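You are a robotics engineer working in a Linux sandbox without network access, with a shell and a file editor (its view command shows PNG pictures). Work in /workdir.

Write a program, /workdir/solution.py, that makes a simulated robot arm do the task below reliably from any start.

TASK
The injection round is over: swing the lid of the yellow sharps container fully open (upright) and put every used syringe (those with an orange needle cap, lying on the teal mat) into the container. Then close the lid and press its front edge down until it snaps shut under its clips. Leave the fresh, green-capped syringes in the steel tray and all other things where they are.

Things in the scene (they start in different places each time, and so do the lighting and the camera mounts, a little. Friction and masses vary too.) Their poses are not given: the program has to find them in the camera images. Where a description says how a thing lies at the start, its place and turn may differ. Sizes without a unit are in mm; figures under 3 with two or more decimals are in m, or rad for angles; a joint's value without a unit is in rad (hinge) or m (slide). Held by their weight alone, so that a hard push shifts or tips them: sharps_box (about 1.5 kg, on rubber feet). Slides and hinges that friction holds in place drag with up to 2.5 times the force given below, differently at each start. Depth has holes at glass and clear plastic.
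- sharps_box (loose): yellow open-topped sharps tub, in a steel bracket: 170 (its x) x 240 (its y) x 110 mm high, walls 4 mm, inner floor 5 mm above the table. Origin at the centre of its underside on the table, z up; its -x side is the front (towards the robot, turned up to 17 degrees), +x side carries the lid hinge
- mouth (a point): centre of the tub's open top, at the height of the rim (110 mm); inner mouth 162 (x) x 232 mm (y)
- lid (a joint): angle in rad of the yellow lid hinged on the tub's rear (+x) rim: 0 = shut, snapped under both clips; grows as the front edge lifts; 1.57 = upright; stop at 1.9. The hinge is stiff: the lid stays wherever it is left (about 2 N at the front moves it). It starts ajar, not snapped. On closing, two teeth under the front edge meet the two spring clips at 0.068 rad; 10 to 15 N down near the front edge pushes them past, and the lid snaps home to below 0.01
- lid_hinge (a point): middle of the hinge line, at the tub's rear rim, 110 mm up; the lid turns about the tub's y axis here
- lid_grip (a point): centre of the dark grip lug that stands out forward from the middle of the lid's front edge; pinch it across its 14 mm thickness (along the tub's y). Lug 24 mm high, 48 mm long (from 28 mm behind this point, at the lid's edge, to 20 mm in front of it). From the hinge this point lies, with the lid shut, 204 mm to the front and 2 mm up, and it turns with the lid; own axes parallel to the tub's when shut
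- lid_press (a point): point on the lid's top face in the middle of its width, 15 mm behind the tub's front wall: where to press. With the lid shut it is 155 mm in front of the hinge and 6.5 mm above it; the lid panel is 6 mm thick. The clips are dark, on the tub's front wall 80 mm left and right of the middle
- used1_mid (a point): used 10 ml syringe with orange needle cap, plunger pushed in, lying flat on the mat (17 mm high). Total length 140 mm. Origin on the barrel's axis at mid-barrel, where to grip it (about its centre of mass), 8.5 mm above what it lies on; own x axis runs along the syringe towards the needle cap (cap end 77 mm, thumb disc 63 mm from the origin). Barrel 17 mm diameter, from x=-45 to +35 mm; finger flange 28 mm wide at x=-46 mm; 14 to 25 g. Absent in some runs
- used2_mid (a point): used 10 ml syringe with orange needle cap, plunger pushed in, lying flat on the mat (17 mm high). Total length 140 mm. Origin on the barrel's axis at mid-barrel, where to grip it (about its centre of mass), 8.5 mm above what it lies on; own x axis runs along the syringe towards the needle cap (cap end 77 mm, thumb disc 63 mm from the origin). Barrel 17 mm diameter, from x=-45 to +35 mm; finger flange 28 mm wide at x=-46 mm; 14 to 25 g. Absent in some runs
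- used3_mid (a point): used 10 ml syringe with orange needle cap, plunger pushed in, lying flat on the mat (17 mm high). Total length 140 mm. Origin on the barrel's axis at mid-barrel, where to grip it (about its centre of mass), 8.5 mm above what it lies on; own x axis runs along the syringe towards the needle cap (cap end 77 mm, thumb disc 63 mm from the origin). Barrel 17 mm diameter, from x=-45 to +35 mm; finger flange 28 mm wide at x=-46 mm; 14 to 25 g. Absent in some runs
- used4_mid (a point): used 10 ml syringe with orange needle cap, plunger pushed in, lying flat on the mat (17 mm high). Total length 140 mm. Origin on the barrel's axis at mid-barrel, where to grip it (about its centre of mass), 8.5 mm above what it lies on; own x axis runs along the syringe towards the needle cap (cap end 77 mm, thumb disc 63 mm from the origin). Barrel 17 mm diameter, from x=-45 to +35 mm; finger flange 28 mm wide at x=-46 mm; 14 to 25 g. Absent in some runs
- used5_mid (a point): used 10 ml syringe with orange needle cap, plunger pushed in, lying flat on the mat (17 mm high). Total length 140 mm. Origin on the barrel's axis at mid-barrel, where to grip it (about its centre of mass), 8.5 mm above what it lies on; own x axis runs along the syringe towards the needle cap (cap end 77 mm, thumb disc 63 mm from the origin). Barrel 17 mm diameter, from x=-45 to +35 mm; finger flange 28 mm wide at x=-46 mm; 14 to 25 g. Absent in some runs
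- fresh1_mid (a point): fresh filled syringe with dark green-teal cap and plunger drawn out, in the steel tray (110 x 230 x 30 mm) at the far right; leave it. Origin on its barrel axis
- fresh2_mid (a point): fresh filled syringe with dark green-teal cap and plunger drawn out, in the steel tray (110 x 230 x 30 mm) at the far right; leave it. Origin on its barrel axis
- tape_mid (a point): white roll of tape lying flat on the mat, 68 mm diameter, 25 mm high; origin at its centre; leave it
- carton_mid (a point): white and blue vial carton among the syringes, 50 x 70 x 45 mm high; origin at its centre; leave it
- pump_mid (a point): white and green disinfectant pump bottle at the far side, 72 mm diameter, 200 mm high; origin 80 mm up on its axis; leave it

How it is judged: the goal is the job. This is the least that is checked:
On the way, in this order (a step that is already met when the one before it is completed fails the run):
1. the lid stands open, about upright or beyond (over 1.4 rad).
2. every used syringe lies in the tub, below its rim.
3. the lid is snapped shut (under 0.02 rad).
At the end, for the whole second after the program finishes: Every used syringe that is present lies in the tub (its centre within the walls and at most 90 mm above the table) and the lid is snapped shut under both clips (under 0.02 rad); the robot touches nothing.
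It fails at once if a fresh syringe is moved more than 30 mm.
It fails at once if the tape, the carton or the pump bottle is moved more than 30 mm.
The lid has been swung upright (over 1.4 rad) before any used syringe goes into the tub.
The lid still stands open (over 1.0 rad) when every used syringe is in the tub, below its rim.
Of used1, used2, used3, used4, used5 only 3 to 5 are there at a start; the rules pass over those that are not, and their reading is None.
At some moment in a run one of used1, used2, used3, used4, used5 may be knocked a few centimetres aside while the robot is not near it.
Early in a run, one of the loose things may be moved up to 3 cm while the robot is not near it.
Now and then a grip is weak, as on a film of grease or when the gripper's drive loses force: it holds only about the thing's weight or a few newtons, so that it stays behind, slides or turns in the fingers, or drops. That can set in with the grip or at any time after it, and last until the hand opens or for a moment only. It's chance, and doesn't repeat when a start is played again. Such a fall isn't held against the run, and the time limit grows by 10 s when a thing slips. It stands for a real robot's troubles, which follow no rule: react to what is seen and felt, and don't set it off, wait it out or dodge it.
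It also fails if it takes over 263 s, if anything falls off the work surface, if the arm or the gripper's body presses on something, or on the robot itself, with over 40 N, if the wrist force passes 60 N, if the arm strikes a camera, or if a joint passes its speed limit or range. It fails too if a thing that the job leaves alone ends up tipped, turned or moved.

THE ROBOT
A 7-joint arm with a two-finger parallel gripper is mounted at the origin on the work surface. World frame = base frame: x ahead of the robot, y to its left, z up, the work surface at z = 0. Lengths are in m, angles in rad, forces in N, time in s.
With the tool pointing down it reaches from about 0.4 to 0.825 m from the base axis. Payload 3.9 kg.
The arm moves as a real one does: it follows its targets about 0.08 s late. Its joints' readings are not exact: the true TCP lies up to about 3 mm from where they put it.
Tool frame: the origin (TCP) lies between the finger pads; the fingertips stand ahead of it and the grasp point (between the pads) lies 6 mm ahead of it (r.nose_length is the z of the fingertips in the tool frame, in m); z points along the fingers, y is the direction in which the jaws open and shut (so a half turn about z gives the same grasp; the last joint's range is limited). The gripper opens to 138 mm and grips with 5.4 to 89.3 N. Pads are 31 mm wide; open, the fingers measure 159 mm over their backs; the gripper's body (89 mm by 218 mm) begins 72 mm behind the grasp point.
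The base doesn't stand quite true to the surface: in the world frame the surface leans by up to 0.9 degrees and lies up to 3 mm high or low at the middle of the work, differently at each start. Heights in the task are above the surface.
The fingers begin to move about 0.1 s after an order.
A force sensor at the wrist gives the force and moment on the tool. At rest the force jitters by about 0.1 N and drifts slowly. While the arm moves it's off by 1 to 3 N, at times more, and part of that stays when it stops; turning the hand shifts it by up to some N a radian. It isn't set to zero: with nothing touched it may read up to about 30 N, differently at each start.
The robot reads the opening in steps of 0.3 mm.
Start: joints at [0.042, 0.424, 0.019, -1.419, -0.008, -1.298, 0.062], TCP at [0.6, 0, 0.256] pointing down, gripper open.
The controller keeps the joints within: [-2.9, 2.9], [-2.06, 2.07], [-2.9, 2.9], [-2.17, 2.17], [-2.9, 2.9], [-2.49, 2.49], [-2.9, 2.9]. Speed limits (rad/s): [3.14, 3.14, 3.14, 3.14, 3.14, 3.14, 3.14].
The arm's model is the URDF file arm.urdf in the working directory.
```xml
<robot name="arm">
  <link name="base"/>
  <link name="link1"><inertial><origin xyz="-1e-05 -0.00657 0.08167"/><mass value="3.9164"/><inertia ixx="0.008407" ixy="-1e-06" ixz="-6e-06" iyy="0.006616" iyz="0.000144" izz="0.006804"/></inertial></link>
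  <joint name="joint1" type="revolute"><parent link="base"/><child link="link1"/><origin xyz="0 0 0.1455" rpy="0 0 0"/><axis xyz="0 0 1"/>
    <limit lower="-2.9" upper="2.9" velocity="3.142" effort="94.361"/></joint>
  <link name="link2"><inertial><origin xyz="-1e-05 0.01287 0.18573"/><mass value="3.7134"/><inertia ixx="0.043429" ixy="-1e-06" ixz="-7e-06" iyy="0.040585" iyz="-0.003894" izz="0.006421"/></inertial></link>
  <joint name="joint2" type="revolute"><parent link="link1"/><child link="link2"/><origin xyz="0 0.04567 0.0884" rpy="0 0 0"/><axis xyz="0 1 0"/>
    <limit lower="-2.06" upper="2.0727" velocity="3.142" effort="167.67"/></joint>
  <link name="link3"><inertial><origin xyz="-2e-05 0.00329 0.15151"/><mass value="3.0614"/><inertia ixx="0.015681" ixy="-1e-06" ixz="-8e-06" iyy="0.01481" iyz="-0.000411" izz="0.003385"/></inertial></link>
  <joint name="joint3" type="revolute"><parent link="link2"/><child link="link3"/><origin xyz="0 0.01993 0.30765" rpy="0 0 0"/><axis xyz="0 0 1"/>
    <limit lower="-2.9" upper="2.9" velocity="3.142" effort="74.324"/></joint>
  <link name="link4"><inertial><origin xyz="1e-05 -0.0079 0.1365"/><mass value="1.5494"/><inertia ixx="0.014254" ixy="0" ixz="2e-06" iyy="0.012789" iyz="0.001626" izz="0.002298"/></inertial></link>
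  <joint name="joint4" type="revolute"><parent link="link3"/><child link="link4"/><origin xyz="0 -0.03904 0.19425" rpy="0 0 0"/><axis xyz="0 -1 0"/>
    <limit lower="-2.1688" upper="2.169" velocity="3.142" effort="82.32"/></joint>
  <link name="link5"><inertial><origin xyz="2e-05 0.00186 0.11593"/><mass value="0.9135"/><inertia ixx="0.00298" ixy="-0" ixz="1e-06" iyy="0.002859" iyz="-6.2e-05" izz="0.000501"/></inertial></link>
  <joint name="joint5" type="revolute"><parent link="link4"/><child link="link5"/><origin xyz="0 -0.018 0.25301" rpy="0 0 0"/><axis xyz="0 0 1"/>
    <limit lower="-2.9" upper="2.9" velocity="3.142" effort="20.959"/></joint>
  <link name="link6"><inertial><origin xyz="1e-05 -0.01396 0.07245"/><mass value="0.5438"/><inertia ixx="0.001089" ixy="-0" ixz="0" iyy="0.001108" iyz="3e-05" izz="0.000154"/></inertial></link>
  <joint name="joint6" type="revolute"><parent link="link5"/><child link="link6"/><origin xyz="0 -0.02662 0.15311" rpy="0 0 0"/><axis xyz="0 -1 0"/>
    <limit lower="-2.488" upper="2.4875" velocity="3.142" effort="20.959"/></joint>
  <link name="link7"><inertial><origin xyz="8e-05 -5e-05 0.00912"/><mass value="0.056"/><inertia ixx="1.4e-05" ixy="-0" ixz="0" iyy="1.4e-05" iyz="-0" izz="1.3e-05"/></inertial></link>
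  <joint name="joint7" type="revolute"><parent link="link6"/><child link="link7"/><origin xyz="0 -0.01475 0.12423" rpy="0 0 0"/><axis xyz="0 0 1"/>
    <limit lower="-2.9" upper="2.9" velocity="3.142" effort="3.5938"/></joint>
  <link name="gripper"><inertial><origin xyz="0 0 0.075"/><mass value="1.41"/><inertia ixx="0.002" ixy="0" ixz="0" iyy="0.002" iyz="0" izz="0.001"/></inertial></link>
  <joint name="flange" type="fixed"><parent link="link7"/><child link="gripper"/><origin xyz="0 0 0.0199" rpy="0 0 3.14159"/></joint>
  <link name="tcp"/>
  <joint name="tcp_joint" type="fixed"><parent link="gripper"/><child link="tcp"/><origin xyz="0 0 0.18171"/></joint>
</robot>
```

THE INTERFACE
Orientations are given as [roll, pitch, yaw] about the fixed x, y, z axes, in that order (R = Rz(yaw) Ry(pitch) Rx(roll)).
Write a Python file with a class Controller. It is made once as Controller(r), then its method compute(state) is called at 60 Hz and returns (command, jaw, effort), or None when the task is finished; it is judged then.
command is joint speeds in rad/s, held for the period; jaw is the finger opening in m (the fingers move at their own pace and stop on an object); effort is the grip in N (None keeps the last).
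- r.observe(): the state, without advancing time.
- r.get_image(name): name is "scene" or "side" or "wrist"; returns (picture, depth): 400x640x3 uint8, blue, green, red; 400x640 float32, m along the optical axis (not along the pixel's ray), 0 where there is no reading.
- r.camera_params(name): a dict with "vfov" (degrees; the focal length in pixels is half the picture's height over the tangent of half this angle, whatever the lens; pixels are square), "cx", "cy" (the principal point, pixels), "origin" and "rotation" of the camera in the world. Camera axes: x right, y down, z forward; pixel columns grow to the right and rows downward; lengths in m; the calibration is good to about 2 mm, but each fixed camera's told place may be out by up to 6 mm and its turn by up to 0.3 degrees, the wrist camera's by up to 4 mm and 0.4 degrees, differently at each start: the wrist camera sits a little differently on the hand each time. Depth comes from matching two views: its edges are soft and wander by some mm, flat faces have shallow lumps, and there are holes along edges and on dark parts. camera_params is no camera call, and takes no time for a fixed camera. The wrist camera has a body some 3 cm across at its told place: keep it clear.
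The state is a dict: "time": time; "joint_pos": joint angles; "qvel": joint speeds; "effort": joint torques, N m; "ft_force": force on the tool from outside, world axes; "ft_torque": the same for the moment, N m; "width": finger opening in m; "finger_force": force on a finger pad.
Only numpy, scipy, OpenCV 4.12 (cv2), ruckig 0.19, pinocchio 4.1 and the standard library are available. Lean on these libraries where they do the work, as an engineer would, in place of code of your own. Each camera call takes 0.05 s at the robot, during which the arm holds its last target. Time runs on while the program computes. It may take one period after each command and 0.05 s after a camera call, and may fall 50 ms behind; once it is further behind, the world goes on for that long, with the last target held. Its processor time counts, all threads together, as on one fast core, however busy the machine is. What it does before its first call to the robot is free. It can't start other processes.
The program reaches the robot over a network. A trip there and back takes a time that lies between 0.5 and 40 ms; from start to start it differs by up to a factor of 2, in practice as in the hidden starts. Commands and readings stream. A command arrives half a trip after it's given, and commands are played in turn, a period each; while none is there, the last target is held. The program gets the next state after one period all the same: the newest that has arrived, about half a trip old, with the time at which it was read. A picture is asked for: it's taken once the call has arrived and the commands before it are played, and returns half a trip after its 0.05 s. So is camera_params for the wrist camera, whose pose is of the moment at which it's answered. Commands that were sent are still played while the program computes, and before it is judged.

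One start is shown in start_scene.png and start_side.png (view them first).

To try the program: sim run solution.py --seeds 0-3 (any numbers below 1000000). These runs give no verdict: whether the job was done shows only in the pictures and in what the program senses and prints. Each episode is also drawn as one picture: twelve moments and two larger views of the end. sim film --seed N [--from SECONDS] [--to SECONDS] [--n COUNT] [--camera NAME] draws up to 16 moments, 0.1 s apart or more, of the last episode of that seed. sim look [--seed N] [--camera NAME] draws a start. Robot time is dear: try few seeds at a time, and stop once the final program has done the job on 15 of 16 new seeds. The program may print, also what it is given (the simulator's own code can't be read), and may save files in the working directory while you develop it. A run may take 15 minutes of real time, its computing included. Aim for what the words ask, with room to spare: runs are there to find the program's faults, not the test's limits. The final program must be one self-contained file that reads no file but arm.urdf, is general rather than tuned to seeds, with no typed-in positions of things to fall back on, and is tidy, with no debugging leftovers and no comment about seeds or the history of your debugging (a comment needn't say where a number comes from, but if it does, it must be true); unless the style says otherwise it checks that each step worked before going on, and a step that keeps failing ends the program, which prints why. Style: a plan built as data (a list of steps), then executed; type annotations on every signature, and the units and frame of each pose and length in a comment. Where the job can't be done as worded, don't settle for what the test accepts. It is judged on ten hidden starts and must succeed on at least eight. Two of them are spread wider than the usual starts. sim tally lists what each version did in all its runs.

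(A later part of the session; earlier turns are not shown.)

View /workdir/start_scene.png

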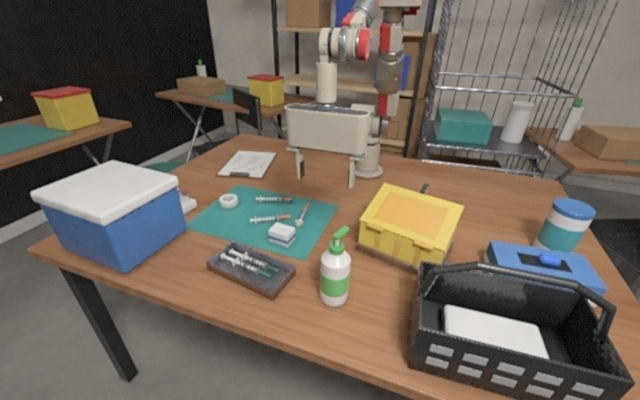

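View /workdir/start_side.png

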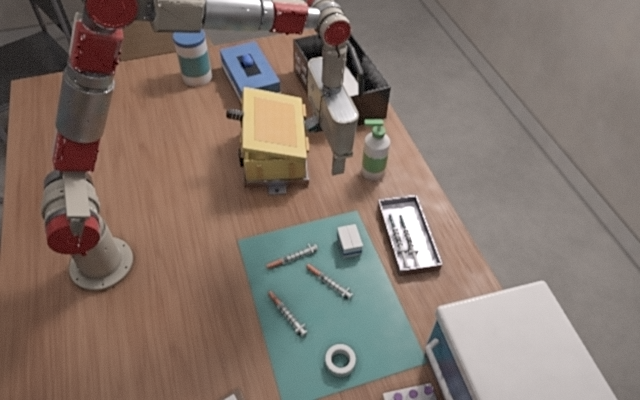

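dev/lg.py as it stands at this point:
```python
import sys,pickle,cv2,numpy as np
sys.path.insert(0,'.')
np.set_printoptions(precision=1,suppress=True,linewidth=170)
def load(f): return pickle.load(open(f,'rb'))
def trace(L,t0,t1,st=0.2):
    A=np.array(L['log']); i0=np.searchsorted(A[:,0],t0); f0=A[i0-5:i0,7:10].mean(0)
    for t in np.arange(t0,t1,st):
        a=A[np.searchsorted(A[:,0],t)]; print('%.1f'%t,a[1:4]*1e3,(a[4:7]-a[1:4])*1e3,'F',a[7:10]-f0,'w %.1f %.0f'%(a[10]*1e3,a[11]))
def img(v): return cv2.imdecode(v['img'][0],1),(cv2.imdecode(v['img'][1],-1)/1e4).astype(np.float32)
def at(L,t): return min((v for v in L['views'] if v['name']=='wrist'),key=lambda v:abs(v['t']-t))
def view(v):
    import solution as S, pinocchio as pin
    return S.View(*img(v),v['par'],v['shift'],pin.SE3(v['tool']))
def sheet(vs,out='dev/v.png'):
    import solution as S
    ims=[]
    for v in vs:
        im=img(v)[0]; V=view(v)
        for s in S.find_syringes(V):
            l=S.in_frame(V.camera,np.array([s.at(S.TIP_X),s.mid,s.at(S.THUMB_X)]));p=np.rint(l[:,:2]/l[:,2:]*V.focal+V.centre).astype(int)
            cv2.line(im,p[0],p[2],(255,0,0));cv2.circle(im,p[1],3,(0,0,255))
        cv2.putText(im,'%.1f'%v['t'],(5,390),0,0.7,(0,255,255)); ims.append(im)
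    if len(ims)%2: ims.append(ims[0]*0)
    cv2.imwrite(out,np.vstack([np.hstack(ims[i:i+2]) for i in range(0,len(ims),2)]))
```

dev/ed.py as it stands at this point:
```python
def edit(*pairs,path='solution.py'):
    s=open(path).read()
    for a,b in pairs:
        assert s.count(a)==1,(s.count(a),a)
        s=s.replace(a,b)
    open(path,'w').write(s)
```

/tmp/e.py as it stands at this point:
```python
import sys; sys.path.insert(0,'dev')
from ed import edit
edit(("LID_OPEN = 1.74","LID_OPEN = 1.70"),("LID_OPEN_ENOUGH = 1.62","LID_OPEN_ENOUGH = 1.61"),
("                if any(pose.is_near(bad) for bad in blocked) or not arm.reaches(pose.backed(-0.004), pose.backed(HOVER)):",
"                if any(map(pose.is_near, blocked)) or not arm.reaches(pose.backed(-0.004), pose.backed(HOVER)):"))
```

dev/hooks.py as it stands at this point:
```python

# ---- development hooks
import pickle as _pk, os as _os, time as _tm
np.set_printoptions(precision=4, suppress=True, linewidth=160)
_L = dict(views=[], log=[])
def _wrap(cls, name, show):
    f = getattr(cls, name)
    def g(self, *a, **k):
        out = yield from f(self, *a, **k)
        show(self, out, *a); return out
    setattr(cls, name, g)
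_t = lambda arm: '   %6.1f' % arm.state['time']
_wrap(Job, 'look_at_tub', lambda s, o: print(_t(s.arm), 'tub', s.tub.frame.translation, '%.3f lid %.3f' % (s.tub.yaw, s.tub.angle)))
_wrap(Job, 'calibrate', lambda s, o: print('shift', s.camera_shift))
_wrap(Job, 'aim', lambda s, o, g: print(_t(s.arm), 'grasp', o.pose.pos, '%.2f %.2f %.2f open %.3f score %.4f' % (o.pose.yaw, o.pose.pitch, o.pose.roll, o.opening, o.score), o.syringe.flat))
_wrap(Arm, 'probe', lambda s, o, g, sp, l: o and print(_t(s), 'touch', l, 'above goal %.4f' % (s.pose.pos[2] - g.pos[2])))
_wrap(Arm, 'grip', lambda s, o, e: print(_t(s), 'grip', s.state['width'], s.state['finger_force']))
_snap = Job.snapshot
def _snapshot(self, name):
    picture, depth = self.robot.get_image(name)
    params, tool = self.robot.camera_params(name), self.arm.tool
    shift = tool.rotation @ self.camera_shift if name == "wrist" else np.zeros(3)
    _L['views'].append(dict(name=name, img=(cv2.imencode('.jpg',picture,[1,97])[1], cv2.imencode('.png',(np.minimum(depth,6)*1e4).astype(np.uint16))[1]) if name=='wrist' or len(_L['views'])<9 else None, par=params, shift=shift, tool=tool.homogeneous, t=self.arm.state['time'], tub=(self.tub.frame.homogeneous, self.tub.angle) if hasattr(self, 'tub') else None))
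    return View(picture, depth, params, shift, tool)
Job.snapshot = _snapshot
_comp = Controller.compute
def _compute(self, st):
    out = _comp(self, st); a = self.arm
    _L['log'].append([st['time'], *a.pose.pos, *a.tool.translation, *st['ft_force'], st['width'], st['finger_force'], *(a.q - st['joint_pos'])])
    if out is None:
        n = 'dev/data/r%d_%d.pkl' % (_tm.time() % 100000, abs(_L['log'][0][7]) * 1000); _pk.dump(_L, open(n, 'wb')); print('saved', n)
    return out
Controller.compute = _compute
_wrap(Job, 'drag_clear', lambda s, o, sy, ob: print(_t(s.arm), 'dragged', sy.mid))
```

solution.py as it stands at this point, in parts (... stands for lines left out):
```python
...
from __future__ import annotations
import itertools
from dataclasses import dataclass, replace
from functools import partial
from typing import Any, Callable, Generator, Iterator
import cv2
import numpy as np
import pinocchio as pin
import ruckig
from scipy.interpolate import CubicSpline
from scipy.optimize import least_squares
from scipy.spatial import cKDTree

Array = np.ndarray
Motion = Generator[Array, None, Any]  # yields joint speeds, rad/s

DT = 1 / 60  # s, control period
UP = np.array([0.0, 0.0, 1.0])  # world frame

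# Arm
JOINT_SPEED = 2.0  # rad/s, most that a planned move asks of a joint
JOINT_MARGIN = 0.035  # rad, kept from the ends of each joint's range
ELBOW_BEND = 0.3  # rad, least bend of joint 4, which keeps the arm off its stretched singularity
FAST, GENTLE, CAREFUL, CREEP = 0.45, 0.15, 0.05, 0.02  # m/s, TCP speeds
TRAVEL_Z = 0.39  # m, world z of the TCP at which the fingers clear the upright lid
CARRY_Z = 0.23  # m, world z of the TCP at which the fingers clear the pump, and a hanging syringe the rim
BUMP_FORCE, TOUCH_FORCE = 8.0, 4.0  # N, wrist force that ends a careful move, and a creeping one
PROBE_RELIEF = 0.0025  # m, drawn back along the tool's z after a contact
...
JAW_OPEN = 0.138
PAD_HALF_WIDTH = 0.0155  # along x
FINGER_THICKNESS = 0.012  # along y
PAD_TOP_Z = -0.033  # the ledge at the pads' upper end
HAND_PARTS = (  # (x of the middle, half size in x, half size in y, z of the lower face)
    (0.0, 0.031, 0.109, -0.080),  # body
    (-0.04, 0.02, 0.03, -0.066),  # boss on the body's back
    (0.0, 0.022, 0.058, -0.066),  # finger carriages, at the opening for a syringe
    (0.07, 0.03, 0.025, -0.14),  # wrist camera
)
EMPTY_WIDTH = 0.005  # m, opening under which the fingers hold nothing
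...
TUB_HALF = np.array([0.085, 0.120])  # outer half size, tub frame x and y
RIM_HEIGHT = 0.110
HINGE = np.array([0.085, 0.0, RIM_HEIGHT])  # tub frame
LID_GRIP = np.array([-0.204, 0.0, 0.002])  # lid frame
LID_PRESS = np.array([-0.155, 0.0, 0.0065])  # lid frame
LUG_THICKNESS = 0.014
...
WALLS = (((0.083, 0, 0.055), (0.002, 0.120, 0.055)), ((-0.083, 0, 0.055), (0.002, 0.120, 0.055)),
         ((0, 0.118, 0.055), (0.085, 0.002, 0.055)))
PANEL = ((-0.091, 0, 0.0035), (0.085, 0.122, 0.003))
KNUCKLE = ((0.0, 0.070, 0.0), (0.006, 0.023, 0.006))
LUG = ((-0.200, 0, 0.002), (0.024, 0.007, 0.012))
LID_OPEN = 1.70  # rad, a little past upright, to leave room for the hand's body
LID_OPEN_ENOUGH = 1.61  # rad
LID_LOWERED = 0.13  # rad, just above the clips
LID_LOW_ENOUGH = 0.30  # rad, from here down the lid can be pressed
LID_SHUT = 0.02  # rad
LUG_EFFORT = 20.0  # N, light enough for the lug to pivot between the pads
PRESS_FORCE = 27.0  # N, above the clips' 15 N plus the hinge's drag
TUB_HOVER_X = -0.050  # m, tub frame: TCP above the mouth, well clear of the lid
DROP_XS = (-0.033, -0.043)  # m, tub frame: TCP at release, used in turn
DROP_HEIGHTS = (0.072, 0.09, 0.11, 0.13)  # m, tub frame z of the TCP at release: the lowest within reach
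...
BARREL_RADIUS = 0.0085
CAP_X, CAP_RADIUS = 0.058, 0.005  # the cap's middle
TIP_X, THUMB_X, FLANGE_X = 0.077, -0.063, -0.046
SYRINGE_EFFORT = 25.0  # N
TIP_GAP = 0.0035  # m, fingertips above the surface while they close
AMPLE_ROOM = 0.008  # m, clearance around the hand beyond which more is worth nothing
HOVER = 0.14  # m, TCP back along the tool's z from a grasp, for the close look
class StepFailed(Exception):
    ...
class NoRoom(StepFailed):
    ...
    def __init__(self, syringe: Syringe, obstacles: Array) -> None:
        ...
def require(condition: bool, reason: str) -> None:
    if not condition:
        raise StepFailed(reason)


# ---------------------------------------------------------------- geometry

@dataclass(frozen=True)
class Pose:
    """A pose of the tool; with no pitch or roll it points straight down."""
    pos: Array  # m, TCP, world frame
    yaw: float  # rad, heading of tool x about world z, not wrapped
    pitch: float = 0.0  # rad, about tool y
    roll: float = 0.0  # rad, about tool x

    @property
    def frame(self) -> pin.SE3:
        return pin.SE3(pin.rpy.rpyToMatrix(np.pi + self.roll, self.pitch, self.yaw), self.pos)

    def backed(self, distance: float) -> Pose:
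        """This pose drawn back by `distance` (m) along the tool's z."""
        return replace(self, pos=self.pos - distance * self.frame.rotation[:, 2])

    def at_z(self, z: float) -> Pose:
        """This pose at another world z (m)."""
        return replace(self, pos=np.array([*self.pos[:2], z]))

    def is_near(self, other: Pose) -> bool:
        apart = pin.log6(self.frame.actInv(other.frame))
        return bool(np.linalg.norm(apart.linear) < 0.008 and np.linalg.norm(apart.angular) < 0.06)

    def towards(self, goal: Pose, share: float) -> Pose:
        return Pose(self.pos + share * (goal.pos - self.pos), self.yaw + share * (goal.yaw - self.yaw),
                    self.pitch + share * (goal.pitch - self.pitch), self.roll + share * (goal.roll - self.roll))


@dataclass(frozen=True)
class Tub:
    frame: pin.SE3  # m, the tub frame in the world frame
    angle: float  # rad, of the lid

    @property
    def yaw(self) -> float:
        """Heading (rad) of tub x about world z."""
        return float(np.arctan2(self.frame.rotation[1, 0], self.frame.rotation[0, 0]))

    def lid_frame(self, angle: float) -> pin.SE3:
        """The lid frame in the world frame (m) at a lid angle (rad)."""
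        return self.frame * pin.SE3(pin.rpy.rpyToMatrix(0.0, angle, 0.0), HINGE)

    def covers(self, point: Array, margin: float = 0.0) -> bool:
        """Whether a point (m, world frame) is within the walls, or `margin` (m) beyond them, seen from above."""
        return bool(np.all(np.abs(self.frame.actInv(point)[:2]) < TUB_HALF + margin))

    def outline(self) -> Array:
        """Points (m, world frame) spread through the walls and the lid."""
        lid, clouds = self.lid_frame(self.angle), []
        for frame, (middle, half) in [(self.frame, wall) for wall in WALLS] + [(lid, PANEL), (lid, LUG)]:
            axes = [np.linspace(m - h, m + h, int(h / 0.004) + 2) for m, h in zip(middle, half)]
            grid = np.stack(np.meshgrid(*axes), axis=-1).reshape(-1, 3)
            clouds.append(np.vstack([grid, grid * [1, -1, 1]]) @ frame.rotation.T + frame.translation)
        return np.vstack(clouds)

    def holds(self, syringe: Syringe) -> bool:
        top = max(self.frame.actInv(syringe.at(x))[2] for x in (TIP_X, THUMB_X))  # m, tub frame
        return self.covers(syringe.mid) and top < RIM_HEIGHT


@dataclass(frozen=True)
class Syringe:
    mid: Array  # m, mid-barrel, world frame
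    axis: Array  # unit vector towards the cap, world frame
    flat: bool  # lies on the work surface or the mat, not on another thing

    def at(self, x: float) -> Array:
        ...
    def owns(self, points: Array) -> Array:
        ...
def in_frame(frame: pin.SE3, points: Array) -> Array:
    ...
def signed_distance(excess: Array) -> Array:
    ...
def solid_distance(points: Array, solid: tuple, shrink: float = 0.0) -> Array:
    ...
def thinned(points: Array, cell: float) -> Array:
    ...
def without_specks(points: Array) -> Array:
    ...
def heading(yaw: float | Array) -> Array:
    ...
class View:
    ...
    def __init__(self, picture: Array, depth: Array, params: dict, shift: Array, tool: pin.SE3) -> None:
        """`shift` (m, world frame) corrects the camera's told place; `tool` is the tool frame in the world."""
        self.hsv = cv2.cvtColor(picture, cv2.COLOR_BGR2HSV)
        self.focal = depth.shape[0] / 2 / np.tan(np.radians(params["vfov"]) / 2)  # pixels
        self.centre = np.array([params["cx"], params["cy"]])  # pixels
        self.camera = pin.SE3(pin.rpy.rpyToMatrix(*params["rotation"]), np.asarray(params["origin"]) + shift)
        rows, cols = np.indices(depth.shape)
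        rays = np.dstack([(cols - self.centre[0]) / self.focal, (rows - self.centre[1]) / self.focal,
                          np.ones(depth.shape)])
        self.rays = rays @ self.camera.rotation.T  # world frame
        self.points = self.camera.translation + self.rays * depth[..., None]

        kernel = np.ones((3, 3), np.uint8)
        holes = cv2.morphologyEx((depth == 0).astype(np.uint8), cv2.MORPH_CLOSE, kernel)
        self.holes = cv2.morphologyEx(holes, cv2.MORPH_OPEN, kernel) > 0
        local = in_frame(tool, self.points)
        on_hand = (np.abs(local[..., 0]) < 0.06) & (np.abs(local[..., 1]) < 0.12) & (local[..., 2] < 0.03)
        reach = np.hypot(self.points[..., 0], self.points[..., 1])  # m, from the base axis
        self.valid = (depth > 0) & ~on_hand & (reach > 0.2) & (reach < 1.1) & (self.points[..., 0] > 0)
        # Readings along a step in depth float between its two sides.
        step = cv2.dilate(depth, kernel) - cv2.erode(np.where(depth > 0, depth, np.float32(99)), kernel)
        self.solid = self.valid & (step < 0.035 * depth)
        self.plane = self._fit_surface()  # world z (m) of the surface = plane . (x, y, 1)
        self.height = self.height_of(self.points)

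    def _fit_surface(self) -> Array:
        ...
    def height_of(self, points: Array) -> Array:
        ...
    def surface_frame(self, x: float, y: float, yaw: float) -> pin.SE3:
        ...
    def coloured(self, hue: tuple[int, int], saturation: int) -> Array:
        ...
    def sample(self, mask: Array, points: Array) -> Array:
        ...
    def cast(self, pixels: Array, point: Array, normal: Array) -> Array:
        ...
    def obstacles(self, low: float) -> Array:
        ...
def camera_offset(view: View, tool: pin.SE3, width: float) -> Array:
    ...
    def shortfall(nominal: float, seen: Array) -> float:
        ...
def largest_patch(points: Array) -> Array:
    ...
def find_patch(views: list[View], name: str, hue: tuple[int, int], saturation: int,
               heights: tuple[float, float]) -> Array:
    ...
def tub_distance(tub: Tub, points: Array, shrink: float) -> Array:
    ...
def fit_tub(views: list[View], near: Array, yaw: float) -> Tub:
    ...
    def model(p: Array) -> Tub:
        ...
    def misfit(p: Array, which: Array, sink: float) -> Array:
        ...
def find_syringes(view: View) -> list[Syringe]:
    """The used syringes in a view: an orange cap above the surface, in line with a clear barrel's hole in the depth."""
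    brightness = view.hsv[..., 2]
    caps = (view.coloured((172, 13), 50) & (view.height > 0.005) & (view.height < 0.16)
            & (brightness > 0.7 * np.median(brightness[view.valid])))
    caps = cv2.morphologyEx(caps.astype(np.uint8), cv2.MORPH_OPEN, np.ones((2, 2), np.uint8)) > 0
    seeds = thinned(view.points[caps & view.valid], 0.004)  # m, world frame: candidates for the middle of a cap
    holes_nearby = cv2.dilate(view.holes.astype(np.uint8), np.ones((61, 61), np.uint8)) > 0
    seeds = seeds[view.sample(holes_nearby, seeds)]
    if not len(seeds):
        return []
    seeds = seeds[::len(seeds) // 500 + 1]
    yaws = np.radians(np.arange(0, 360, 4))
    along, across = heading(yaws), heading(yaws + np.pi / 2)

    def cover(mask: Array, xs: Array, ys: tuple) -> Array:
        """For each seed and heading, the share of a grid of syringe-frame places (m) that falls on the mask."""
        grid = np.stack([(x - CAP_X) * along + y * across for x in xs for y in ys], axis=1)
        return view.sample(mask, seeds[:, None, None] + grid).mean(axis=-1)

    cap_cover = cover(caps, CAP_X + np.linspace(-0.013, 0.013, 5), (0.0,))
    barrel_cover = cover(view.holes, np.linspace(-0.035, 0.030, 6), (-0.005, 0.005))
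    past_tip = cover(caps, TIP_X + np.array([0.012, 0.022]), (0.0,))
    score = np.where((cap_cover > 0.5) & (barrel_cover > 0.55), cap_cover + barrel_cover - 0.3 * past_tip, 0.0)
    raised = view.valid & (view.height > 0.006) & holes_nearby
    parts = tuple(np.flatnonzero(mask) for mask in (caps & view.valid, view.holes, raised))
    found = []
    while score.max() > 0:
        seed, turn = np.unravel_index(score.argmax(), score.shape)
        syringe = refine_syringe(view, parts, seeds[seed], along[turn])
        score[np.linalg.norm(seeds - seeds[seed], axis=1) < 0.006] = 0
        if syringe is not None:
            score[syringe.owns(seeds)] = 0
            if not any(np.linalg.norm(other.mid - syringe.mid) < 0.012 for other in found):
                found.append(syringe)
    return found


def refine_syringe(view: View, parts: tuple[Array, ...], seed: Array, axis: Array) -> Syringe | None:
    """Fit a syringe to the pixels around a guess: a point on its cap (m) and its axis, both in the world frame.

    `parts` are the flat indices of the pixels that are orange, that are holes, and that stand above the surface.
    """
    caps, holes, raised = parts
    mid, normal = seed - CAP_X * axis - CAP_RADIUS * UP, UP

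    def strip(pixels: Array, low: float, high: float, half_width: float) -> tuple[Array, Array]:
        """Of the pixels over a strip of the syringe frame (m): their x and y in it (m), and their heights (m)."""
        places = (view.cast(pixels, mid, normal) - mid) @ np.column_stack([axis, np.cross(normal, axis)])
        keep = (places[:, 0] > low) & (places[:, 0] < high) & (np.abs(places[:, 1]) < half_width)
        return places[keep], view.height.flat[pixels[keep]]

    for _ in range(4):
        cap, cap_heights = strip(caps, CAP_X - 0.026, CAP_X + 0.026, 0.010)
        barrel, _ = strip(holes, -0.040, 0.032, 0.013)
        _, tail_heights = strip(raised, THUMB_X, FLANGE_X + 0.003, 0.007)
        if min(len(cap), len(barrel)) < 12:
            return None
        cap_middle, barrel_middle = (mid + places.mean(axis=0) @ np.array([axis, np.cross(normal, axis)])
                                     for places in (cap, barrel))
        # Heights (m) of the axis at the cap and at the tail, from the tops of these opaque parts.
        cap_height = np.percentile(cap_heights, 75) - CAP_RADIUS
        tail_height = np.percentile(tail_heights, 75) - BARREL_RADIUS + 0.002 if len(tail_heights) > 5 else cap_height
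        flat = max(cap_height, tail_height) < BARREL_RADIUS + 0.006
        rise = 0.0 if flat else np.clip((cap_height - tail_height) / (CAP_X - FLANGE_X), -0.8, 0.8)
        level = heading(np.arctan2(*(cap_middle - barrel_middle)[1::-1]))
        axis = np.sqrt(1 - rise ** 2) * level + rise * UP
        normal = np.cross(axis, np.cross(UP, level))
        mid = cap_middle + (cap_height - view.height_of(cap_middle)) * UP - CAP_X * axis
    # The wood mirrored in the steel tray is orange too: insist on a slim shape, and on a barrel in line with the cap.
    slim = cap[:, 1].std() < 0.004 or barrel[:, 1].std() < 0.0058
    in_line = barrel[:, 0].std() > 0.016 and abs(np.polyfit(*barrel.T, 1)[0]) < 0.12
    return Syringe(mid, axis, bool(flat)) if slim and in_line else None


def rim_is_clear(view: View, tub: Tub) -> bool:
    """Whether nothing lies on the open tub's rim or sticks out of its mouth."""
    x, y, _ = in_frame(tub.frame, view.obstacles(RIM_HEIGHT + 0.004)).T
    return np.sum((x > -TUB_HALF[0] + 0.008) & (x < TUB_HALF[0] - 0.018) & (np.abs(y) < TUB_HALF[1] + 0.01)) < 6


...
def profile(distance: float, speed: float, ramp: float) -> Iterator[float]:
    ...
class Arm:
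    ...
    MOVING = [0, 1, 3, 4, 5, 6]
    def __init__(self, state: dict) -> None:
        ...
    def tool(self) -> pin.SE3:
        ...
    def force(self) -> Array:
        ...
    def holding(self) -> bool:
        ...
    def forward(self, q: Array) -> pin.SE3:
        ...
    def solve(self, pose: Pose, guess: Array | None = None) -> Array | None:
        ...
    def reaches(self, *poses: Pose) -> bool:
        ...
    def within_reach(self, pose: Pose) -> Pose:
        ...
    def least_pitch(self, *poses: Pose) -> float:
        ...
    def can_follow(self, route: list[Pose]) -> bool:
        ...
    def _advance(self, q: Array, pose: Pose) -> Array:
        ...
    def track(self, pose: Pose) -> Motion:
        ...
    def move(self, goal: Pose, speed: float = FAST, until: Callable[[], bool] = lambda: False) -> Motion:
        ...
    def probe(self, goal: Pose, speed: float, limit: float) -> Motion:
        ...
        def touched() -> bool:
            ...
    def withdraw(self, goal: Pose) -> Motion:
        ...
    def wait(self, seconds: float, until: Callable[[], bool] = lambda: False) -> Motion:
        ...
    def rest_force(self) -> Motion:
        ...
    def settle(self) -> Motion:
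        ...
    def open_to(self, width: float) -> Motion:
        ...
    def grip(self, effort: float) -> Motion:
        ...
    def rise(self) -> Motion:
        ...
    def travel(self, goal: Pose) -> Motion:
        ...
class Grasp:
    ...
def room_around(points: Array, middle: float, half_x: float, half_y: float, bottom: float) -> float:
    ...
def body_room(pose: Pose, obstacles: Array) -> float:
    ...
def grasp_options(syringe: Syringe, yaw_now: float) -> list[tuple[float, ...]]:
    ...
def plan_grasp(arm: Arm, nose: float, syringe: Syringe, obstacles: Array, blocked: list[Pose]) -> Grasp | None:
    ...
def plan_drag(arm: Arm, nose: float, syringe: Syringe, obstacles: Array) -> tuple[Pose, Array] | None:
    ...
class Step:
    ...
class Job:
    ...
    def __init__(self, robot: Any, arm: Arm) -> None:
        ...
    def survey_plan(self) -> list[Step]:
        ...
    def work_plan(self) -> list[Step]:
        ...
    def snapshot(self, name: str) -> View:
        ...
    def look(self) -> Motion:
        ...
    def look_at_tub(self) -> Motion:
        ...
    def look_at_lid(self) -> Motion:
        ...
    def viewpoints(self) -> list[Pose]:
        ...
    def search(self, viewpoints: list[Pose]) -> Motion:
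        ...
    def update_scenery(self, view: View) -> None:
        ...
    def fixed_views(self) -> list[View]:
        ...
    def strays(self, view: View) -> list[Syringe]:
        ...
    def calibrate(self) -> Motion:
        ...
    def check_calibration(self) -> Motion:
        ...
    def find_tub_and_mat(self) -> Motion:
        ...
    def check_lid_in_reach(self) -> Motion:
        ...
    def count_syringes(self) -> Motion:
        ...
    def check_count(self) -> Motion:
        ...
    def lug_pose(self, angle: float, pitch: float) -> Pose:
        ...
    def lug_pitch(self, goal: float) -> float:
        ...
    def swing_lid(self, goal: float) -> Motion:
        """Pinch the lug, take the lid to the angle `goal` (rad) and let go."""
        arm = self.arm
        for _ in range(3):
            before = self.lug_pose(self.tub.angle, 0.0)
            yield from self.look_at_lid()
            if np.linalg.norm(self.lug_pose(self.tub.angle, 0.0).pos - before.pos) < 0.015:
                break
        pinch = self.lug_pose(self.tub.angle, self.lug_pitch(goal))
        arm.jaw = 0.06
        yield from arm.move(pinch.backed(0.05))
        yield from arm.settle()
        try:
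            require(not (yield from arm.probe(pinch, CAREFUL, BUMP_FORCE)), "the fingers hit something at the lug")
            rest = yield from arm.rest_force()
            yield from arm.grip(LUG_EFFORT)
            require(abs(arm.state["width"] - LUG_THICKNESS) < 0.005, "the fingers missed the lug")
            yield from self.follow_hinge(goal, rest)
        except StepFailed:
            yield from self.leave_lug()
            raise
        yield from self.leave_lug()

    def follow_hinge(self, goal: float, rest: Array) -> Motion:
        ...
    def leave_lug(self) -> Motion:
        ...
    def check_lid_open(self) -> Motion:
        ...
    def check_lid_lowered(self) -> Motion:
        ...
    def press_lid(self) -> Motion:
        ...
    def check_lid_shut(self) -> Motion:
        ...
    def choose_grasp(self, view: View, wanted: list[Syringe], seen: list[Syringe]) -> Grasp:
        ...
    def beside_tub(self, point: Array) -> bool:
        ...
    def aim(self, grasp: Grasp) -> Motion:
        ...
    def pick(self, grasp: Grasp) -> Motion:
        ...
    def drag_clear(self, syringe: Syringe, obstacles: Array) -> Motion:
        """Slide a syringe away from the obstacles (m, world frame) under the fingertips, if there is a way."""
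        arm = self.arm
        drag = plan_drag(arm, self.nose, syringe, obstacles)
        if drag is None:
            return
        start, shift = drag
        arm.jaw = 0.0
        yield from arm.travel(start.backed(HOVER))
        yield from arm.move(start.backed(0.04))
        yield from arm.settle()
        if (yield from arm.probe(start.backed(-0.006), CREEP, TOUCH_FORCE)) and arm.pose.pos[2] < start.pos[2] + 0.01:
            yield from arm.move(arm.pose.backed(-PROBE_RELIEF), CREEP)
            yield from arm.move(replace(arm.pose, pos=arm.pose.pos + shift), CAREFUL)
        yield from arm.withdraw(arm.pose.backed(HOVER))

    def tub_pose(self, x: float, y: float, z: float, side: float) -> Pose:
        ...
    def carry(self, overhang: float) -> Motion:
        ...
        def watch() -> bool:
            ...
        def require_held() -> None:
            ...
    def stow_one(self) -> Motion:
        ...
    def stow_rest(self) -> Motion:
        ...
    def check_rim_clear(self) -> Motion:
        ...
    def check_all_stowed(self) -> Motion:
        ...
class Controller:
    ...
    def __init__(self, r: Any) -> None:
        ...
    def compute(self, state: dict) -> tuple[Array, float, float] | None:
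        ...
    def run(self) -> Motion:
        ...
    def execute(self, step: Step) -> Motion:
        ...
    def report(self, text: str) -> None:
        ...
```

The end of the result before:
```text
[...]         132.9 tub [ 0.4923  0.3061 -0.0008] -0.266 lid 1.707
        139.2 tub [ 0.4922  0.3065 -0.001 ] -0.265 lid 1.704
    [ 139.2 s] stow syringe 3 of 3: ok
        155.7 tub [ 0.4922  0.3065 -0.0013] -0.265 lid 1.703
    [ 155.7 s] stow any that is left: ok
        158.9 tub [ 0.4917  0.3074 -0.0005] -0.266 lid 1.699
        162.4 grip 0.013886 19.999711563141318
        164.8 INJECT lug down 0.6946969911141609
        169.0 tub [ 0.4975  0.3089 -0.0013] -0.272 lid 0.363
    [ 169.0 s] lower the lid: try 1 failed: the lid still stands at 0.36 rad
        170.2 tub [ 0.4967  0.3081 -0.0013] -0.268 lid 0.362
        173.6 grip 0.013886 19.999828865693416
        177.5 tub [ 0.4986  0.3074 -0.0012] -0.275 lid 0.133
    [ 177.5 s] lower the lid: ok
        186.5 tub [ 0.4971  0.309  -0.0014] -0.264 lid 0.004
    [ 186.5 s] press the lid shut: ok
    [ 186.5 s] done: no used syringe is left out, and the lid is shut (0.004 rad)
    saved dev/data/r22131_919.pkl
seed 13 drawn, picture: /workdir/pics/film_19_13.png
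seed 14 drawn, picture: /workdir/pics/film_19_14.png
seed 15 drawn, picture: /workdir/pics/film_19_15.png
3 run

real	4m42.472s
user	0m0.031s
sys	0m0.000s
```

```bash
cd /workdir; cat > dev/t4.py <<'E'
import sys,time,glob; sys.path.insert(0,'dev')
from lg import *
import solution as S, pinocchio as pin
np.set_printoptions(precision=3)
L=load('dev/data/r22173_2741.pkl')
vs=[v for v in L['views'] if v['name']=='wrist' and 179.5<v['t']<185]
sheet(vs); v=vs[-1]; V=view(v); im=img(v)[0]
caps=V.coloured((172,13),50)&(V.height>.005)&(V.height<.16); m=im.copy(); m[caps]=(0,255,255); m[V.holes]=(255,0,0)
a=cv2.imread('dev/v.png'); cv2.imwrite('dev/v.png',np.vstack([a,np.hstack([cv2.resize(x[60:260,320:640],None,fx=2,fy=2,interpolation=0) for x in (im,m)])]))
k=caps&(V.points[...,1]<-.52); print(np.percentile(V.hsv[k],[10,50,90],axis=0),k.sum(),S.find_syringes(V))
E
python dev/t4.py
```

View /workdir/dev/v.png

```text
[[  7.  54.  98.]
 [ 11.  65. 133.]
 [172.  83. 146.]] 381 []
```

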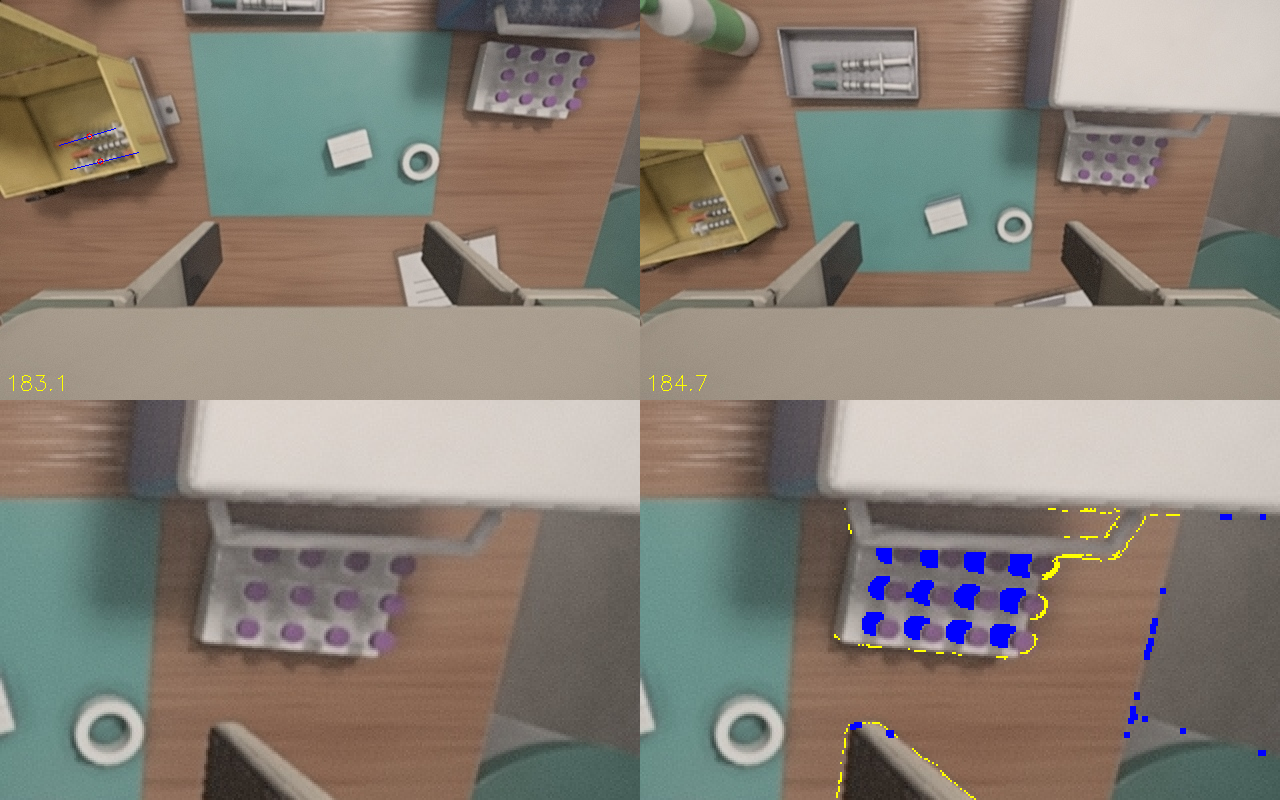

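```bash
cd /workdir; python - <<'E'
s=open('solution.py').read()
s=s.replace("    return Syringe(mid, axis, bool(flat)) if slim and in_line else None",'''    px=(in_frame(view.camera,mid)[2]/view.focal)**2*1e6
    so=strip(caps[view.solid.flat[caps]],CAP_X-.026,CAP_X+.026,.01)[0]
    ST.append((*mid,len(cap)*px,len(so)*px,len(barrel)*px,slim and in_line,flat))
    return Syringe(mid, axis, bool(flat)) if slim and in_line else None''').replace("DT = 1 / 60","ST=[]\nDT = 1 / 60")
open('/tmp/x/solution.py','w').write(s)
E
cat > dev/t5.py <<'E'
import sys,time,glob; sys.path.insert(0,'dev')
from lg import *
sys.path.insert(0,'/tmp/x')
import solution as S, pinocchio as pin
R=[]
for f in sys.argv[2:]:
    L=load(f)
    for v in L['views']:
        if v['name']!='wrist' or v['tub'] is None: continue
        tub=S.Tub(pin.SE3(v['tub'][0]),v['tub'][1]); S.ST.clear(); S.find_syringes(view(v))
        R+=[(*r,tub.covers(np.array(r[:3]),.01),v['t']) for r in S.ST]
np.save(sys.argv[1],np.array(R,float))
E
export OMP_NUM_THREADS=1 OPENBLAS_NUM_THREADS=1; i=0; ls dev/data/r*.pkl | xargs -n3 | while read a; do i=$((i+1)); echo /tmp/x/s$i $a; done | xargs -P4 -L1 python dev/t5.py; python - <<'E'
import numpy as np,glob
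np.set_printoptions(precision=3,suppress=True,linewidth=150)
R=np.vstack([np.load(f) for f in glob.glob('/tmp/x/s?.npy')]); R=R[R[:,8]==0]
A=R[R[:,6]==1]; print(len(A)); print(np.percentile(A[:,3:6],[0,1,3,10,50,90],axis=0))
print(A[(A[:,3]<200)|(A[:,4]<120)|(A[:,5]<800)])
B=R[R[:,6]==0]; print('rejected',len(B)); print(B[:40])
E
```

```text
344
[[  51.806   13.321  483.781]
 [  91.736   56.799  612.384]
 [ 245.986  176.327  731.3  ]
 [ 320.783  296.688 1135.116]
 [ 405.493  405.493 1289.148]
 [ 529.784  529.784 1496.361]]
[[   0.602    0.019    0.008   51.95    27.503 1219.3      1.       1.       0.      81.258]
 [   0.603    0.019    0.008   53.511   32.107 1213.935    1.       1.       0.     103.767]
 [   0.393   -0.13     0.01   468.352  434.802  666.965    1.       1.       0.     107.917]
 [   0.445   -0.092    0.011  363.158  363.158  668.975    1.       1.       0.      54.325]
 [   0.446   -0.092    0.01   413.834  413.834  616.919    1.       1.       0.      71.133]
 [   0.444   -0.093    0.011  331.09   298.919  730.543    1.       1.       0.      74.9  ]
 [   0.528   -0.171    0.011   58.463   26.983 1088.309    1.       0.       0.      17.275]
 [   0.561    0.026    0.005  186.594  186.594 1289.498    1.       1.       0.     104.258]
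 [   0.576    0.026    0.014   51.806   13.321 1098.283    1.       0.       0.     114.567]
 [   0.554    0.       0.005  343.047  320.915  723.442    1.       1.       0.     158.825]
 [   0.458    0.021    0.006  442.528  442.528  483.781    1.       1.       0.      38.625]
 [   0.455    0.018    0.007  403.284  340.92   780.236    1.       1.       0.      41.142]
 [   0.455    0.018    0.007  403.294  340.929  781.641    1.       1.       0.      41.142]
 [   0.456    0.018    0.007  403.116  340.779  761.903    1.       1.       0.      41.142]
 [   0.455    0.018    0.007  403.231  340.876  774.591    1.       1.       0.      41.142]
 [   0.456    0.018    0.007  402.954  340.641  747.749    1.       1.       0.      41.142]
 [   0.456    0.018    0.007  403.05   340.723  761.779    1.       1.       0.      41.142]
 [   0.455    0.018    0.007  403.284  340.92   780.236    1.       1.       0.      41.142]
 [   0.455    0.018    0.007  403.284  340.92   780.236    1.       1.       0.      41.142]
 [   0.466    0.012    0.007  419.591  419.591  608.963    1.       1.       0.      55.792]
 [   0.466    0.013    0.007  411.96   411.96   567.837    1.       1.       0.      78.892]
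 [   0.465    0.011    0.006  420.405  420.405  546.899    1.       1.       0.     102.258]
 [   0.388   -0.02     0.005  450.234  444.658  698.35     1.       1.       0.     105.883]
 [   0.465    0.008    0.007  333.251  328.024  733.153    1.       1.       0.     105.883]
 [   0.387   -0.019    0.005  464.769  462.105  751.087    1.       1.       0.     157.675]
 [   0.778   -0.129    0.007  954.573  977.698  680.92     1.       0.       0.      33.3  ]
 [   0.554    0.063    0.012  135.841   89.532  859.813    1.       1.       0.      71.925]
 [   0.554    0.063    0.012  135.841   89.532  859.813    1.       1.       0.      71.925]]
rejected 336
[[   0.738   -0.153    0.003  191.884   97.396  987.039    0.       1.       0.      53.233]
 [   0.74    -0.157    0.003  170.45    86.67  1006.812    0.       1.       0.      53.233]
 [   0.739   -0.155    0.003  181.199   92.774 1000.219    0.       1.       0.      53.233]
 [   0.74    -0.158    0.003  167.321   87.988 1015.464    0.       1.       0.      53.233]
 [   0.739   -0.151    0.003  192.28    93.227  967.226    0.       1.       0.      53.233]
 [   0.743   -0.146    0.005  185.     104.69   903.49     0.       1.       0.      65.85 ]
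 [   0.742   -0.144    0.005  194.074  106.381  875.49     0.       1.       0.      65.85 ]
 [   0.743   -0.143    0.005  198.827  108.058  861.584    0.       1.       0.      65.85 ]
 [   0.391   -0.13     0.01   435.23   404.801  343.943    0.       1.       0.      39.25 ]
 [   0.74    -0.148    0.004  204.891   90.094  902.392    0.       1.       0.      55.783]
 [   0.74    -0.148    0.004  198.82    88.525  924.438    0.       1.       0.      55.783]
 [   0.74    -0.15     0.004  195.508   82.548  939.885    0.       1.       0.      55.783]
 [   0.741   -0.147    0.004  208.409   91.816  902.132    0.       1.       0.      55.783]
 [   0.741   -0.147    0.004  208.386   91.806  891.834    0.       1.       0.      55.783]
 [   0.525   -0.032    0.007  174.065  158.109  635.339    0.       1.       0.      72.25 ]
 [   0.525   -0.032    0.007  174.065  158.109  635.339    0.       1.       0.      72.25 ]
 [   0.525   -0.032    0.007  174.065  158.109  635.339    0.       1.       0.      72.25 ]
 [   0.525   -0.032    0.007  174.065  158.109  635.339    0.       1.       0.      72.25 ]
 [   0.736   -0.162    0.011  477.802  472.864 1142.034    0.       0.       0.      79.625]
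 [   0.737   -0.152    0.011  464.291  464.291 1140.065    0.       0.       0.      79.625]
 [   0.738   -0.144    0.011  427.258  426.057 1050.142    0.       0.       0.      79.625]
 [   0.746   -0.169    0.011  357.66   360.119 1187.285    0.       0.       0.      79.625]
 [   0.736   -0.169    0.01   477.867  471.595 1102.48     0.       0.       0.      79.625]
 [   0.736   -0.163    0.011  472.386  468.676 1141.394    0.       0.       0.      79.625]
 [   0.736   -0.168    0.01   481.01   471.015 1113.195    0.       0.       0.      79.625]
 [   0.736   -0.171    0.008  480.373  476.571 1064.679    0.       0.       0.      79.625]
 [   0.747   -0.178    0.009  301.028  323.7   1182.701    0.       0.       0.      79.625]
 [   0.747   -0.173    0.011  337.72   343.905 1190.061    0.       0.       0.      79.625]
 [   0.748   -0.169    0.011  342.628  345.084 1204.724    0.       0.       0.      79.625]
 [   0.737   -0.15     0.011  450.967  448.542 1127.417    0.       0.       0.      79.625]
 [   0.746   -0.172    0.011  360.963  362.199 1174.365    0.       0.       0.      79.625]
 [   0.752   -0.144    0.015  295.118  300.86  1162.1      0.       0.       0.      79.625]
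 [   0.737   -0.142    0.012  411.268  416.037 1021.615    0.       0.       0.      79.625]
 [   0.74    -0.178    0.009  401.05   407.396 1025.471    0.       0.       0.      79.625]
 [   0.739   -0.147    0.012  427.429  432.218 1028.463    0.       0.       0.      79.625]
 [   0.738   -0.141    0.011  409.122  412.7   1016.244    0.       0.       0.      79.625]
 [   0.738   -0.14     0.012  405.364  406.553  990.23     0.       0.       0.      79.625]
 [   0.714   -0.174    0.009  204.693  201.769 1023.467    0.       1.       0.       6.183]
 [   0.714   -0.173    0.009  204.746  201.822 1023.732    0.       1.       0.       6.183]
 [   0.714   -0.174    0.009  204.687  201.763 1026.358    0.       1.       0.       6.183]]
```

```bash
cd /workdir; python - <<'E'
s=open('solution.py').read()
s=s.replace("    return Syringe(mid, axis, bool(flat)) if slim and in_line else None",'''    px=(in_frame(view.camera,mid)[2]/view.focal)**2*1e6
    pl=(view.cast(caps,mid,normal)-mid)@np.column_stack([axis,np.cross(normal,axis)]); k=caps[(abs(pl[:,0]-CAP_X)<.026)&(abs(pl[:,1])<.01)]
    H=view.hsv.reshape(-1,3).astype(float); H[:,0]=(H[:,0]+20)%180-20
    w=np.flatnonzero(view.coloured((3,20),40)&(abs(view.height)<.003))[::10]
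    c=np.array([H[k,0].mean(),*np.median(H[k,1:],0)]); W=np.array([H[w,0].mean(),*np.median(H[w,1:],0)])
    ST.append((*mid,len(cap)*px,view.solid.flat[k].mean(),len(barrel)*px,slim and in_line,flat,c[0],W[0],c[1]/W[1],c[2]/W[2],cap[:,1].std()*1e3,barrel[:,1].std()*1e3))
    return Syringe(mid, axis, bool(flat)) if slim and in_line else None''').replace("DT = 1 / 60","ST=[]\nDT = 1 / 60")
open('/tmp/x/solution.py','w').write(s)
E
export OMP_NUM_THREADS=1 OPENBLAS_NUM_THREADS=1; i=0; ls dev/data/r*.pkl | xargs -n3 | while read a; do i=$((i+1)); echo /tmp/x/s$i $a; done | xargs -P4 -L1 python dev/t5.py; python - <<'E'
import numpy as np,glob
np.set_printoptions(precision=2,suppress=True,linewidth=170)
R=np.vstack([np.load(f) for f in glob.glob('/tmp/x/s?.npy')]); R=R[R[:,-2]==0]
F=(R[:,0]>.705)|(R[:,1]<-.52)
def feat(A): return np.c_[A[:,3:6],A[:,8],A[:,9],A[:,8]-A[:,9],A[:,10:14]]
print('caparea solid barrel hue wood dh S V capw barw')
print(np.percentile(feat(R[~F&(R[:,6]==1)]),[0,1,3,10,50,90,97,99,100],axis=0)); print(F.sum());print(np.percentile(feat(R[F]),[0,1,3,10,50,90,97,99,100],axis=0))
print(R[F&(R[:,6]==1)]); A=R[~F&(R[:,6]==1)];print(A[A[:,8]-A[:,9]>-2])
E
```

```text
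caparea solid barrel hue wood dh S V capw barw
[[  51.81    0.26  483.78    6.6    10.75   -4.6     0.69    0.72    0.97    3.01]
 [  90.96    0.62  612.3     6.97   10.8    -4.4     0.71    0.8     1.12    4.56]
 [ 245.66    0.78  736.95    7.19   10.88   -4.21    0.73    0.83    2.22    4.71]
 [ 320.7     0.85 1136.76    7.54   10.94   -3.84    0.8     0.94    2.71    4.88]
 [ 405.32    1.   1289.5     9.2    11.11   -2.18    0.97    1.15    2.98    5.05]
 [ 529.28    1.   1496.38   11.75   11.67    0.46    1.23    1.26    3.72    6.12]
 [ 624.83    1.   1665.51   12.72   11.77    1.51    1.29    1.3     4.63    6.48]
 [ 654.87    1.   1734.69   13.39   11.78    1.88    1.32    1.32    4.95    6.74]
 [ 700.62    1.   1755.04   13.94   12.21    2.42    1.34    1.62    5.35    6.89]]
211
[[  68.59    0.    375.45    4.     10.82   -6.97    0.51    0.69    1.37    4.39]
 [ 140.45    0.42  632.59   10.46   10.82   -1.03    0.51    0.69    3.79    6.  ]
 [ 168.      0.46  750.63   10.46   10.94   -0.99    0.54    0.69    3.88    6.18]
 [ 194.07    0.93  891.83   10.51   10.95   -0.78    0.65    0.69    4.34    6.26]
 [ 268.78    1.   1062.72   11.35   11.54   -0.44    0.76    0.73    5.35    6.81]
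 [ 588.75    1.   1349.39   12.14   12.21    0.45    0.9     0.76    5.77    7.26]
 [ 711.28    1.   1435.29   12.48   12.21    0.88    1.03    0.82    5.87    7.36]
 [ 767.37    1.   1446.99   12.51   12.21    1.3     1.1     0.85    6.06    7.47]
 [ 954.57    1.   1551.55   12.55   12.21    1.31    1.1     0.96    6.1     7.57]]
[[  0.78  -0.13   0.01 954.57   1.   680.92   1.     0.    12.1   11.11   1.08   0.76   4.95   4.39   0.    33.3 ]]
[[ 0.43 -0.1   0.01 ...  4.93  0.    5.14]
 [ 0.5  -0.33  0.01 ...  4.92  0.    5.14]
 [ 0.57 -0.25  0.01 ...  5.05  0.    5.14]
 ...
 [ 0.54 -0.23  0.01 ...  5.    0.   51.67]
 [ 0.55  0.06  0.01 ...  3.18  0.   71.92]
 [ 0.55  0.06  0.01 ...  3.21  0.   71.92]]
```

```bash
cd /workdir; cp solution.py /tmp/x/old.py; cat > /tmp/e.py <<'E'
import sys; sys.path.insert(0,'dev')
from ed import edit
s=open('solution.py').read()
def between(a,b): 
    i=s.index(a); return s[i:s.index(b,i)]
edit(
('''        """Of the pixels over a strip of the syringe frame (m): their x and y in it (m), and their heights (m)."""''',
 '''        """The pixels over a strip of the syringe frame (m): their x and y in it (m), and their flat indices."""'''),
("return places[keep], view.height.flat[pixels[keep]]","return places[keep], pixels[keep]"),
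("cap, cap_heights = strip","cap, cap_pixels = strip"),("_, tail_heights = strip","_, tail_pixels = strip"),
(between("        cap_height = np.percentile(","        flat = max("),'''        cap_height = tail_height = np.percentile(view.height.flat[cap_pixels], 75) - CAP_RADIUS
        if len(tail_pixels) > 5:
            tail_height = np.percentile(view.height.flat[tail_pixels], 75) - BARREL_RADIUS + 0.002
'''),
(between("    # The wood mirrored in","def rim_is_clear"),'''    # Wood is orange too, and seems raised along edges in the depth and where the steel tray mirrors it.
    cap_area = view.solid.flat[cap_pixels].sum() * (in_frame(view.camera, mid)[2] / view.focal) ** 2  # m^2
    in_line = barrel[:, 0].std() > 0.016 and abs(np.polyfit(*barrel.T, 1)[0]) < 0.12
    signs = (cap[:, 1].std() < 0.0039, barrel[:, 1].std() < 0.0058,
             np.median(view.brightness.flat[cap_pixels]) > 0.92)
    return Syringe(mid, axis, bool(flat)) if in_line and 1e-4 < cap_area < 7.5e-4 and sum(signs) >= 2 else None


'''),
('''    brightness = view.hsv[..., 2]
    caps = (view.coloured((172, 13), 50) & (view.height > 0.005) & (view.height < 0.16)
            & (brightness > 0.7 * np.median(brightness[view.valid])))
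''','''    caps = view.coloured((172, 13), 50) & (view.height > 0.005) & (view.height < 0.16) & (view.brightness > 0.7)
'''),
("        self.height = self.height_of(self.points)\n","        self.height = self.height_of(self.points)\n        self.brightness = self.hsv[..., 2] / np.median(self.hsv[..., 2][self.valid])  # 1 is typical of this view\n"),
('''        arm.jaw = 0.0
        yield from arm.travel(start.backed(HOVER))
''','''        yield from arm.travel(start.backed(HOVER))
        view = yield from self.look()
        require(any(np.linalg.norm(seen.mid - syringe.mid) < 0.012 for seen in self.strays(view)),
                "the syringe is no longer where it was seen")
        yield from arm.open_to(0.0)
'''),
# the `flat` flag is only needed inside the fit
("    flat: bool  # lies on the work surface or the mat, not on another thing\n",""),
("Syringe(mid, axis, bool(flat))","Syringe(mid, axis)"),
)
edit((", o.syringe.flat)",")"),path='dev/hooks.py')
E
python /tmp/e.py; grep -n "\.flat\b[^[]" solution.py; cat > dev/t6.py <<'E'
import sys; sys.path.insert(0,'dev')
from lg import *
sys.path.insert(0,'/tmp/x')
import solution as S, old as O, pinocchio as pin
np.set_printoptions(precision=3); n=0
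for f in sys.argv[1:]:
    L=load(f)
    for v in L['views']:
        if v['name']!='wrist' or v['tub'] is None: continue
        tub=S.Tub(pin.SE3(v['tub'][0]),v['tub'][1]); V=view(v)
        a,b=([s for s in M.find_syringes(V) if not tub.covers(s.at(.058))] for M in (O,S)); n+=len(b)
        for s in a:
            if not any(np.linalg.norm(s.mid-t.mid)<.01 for t in b): print('lost',f[-14:],'%.1f'%v['t'],s.mid,v['tool'][:3,3])
        for s in b:
            if not any(np.linalg.norm(s.mid-t.mid)<.01 for t in a) or s.mid[0]>.7 or s.mid[1]<-.5: print('new',f[-14:],'%.1f'%v['t'],s.mid)
print('total',n)
E
export OMP_NUM_THREADS=1 OPENBLAS_NUM_THREADS=1; ls dev/data/r*.pkl | xargs -n3 -P4 python dev/t6.py
```

```text
total 68
total 93
new 22114_1135.pkl 33.3 [ 0.778 -0.129  0.007]
total 114
```

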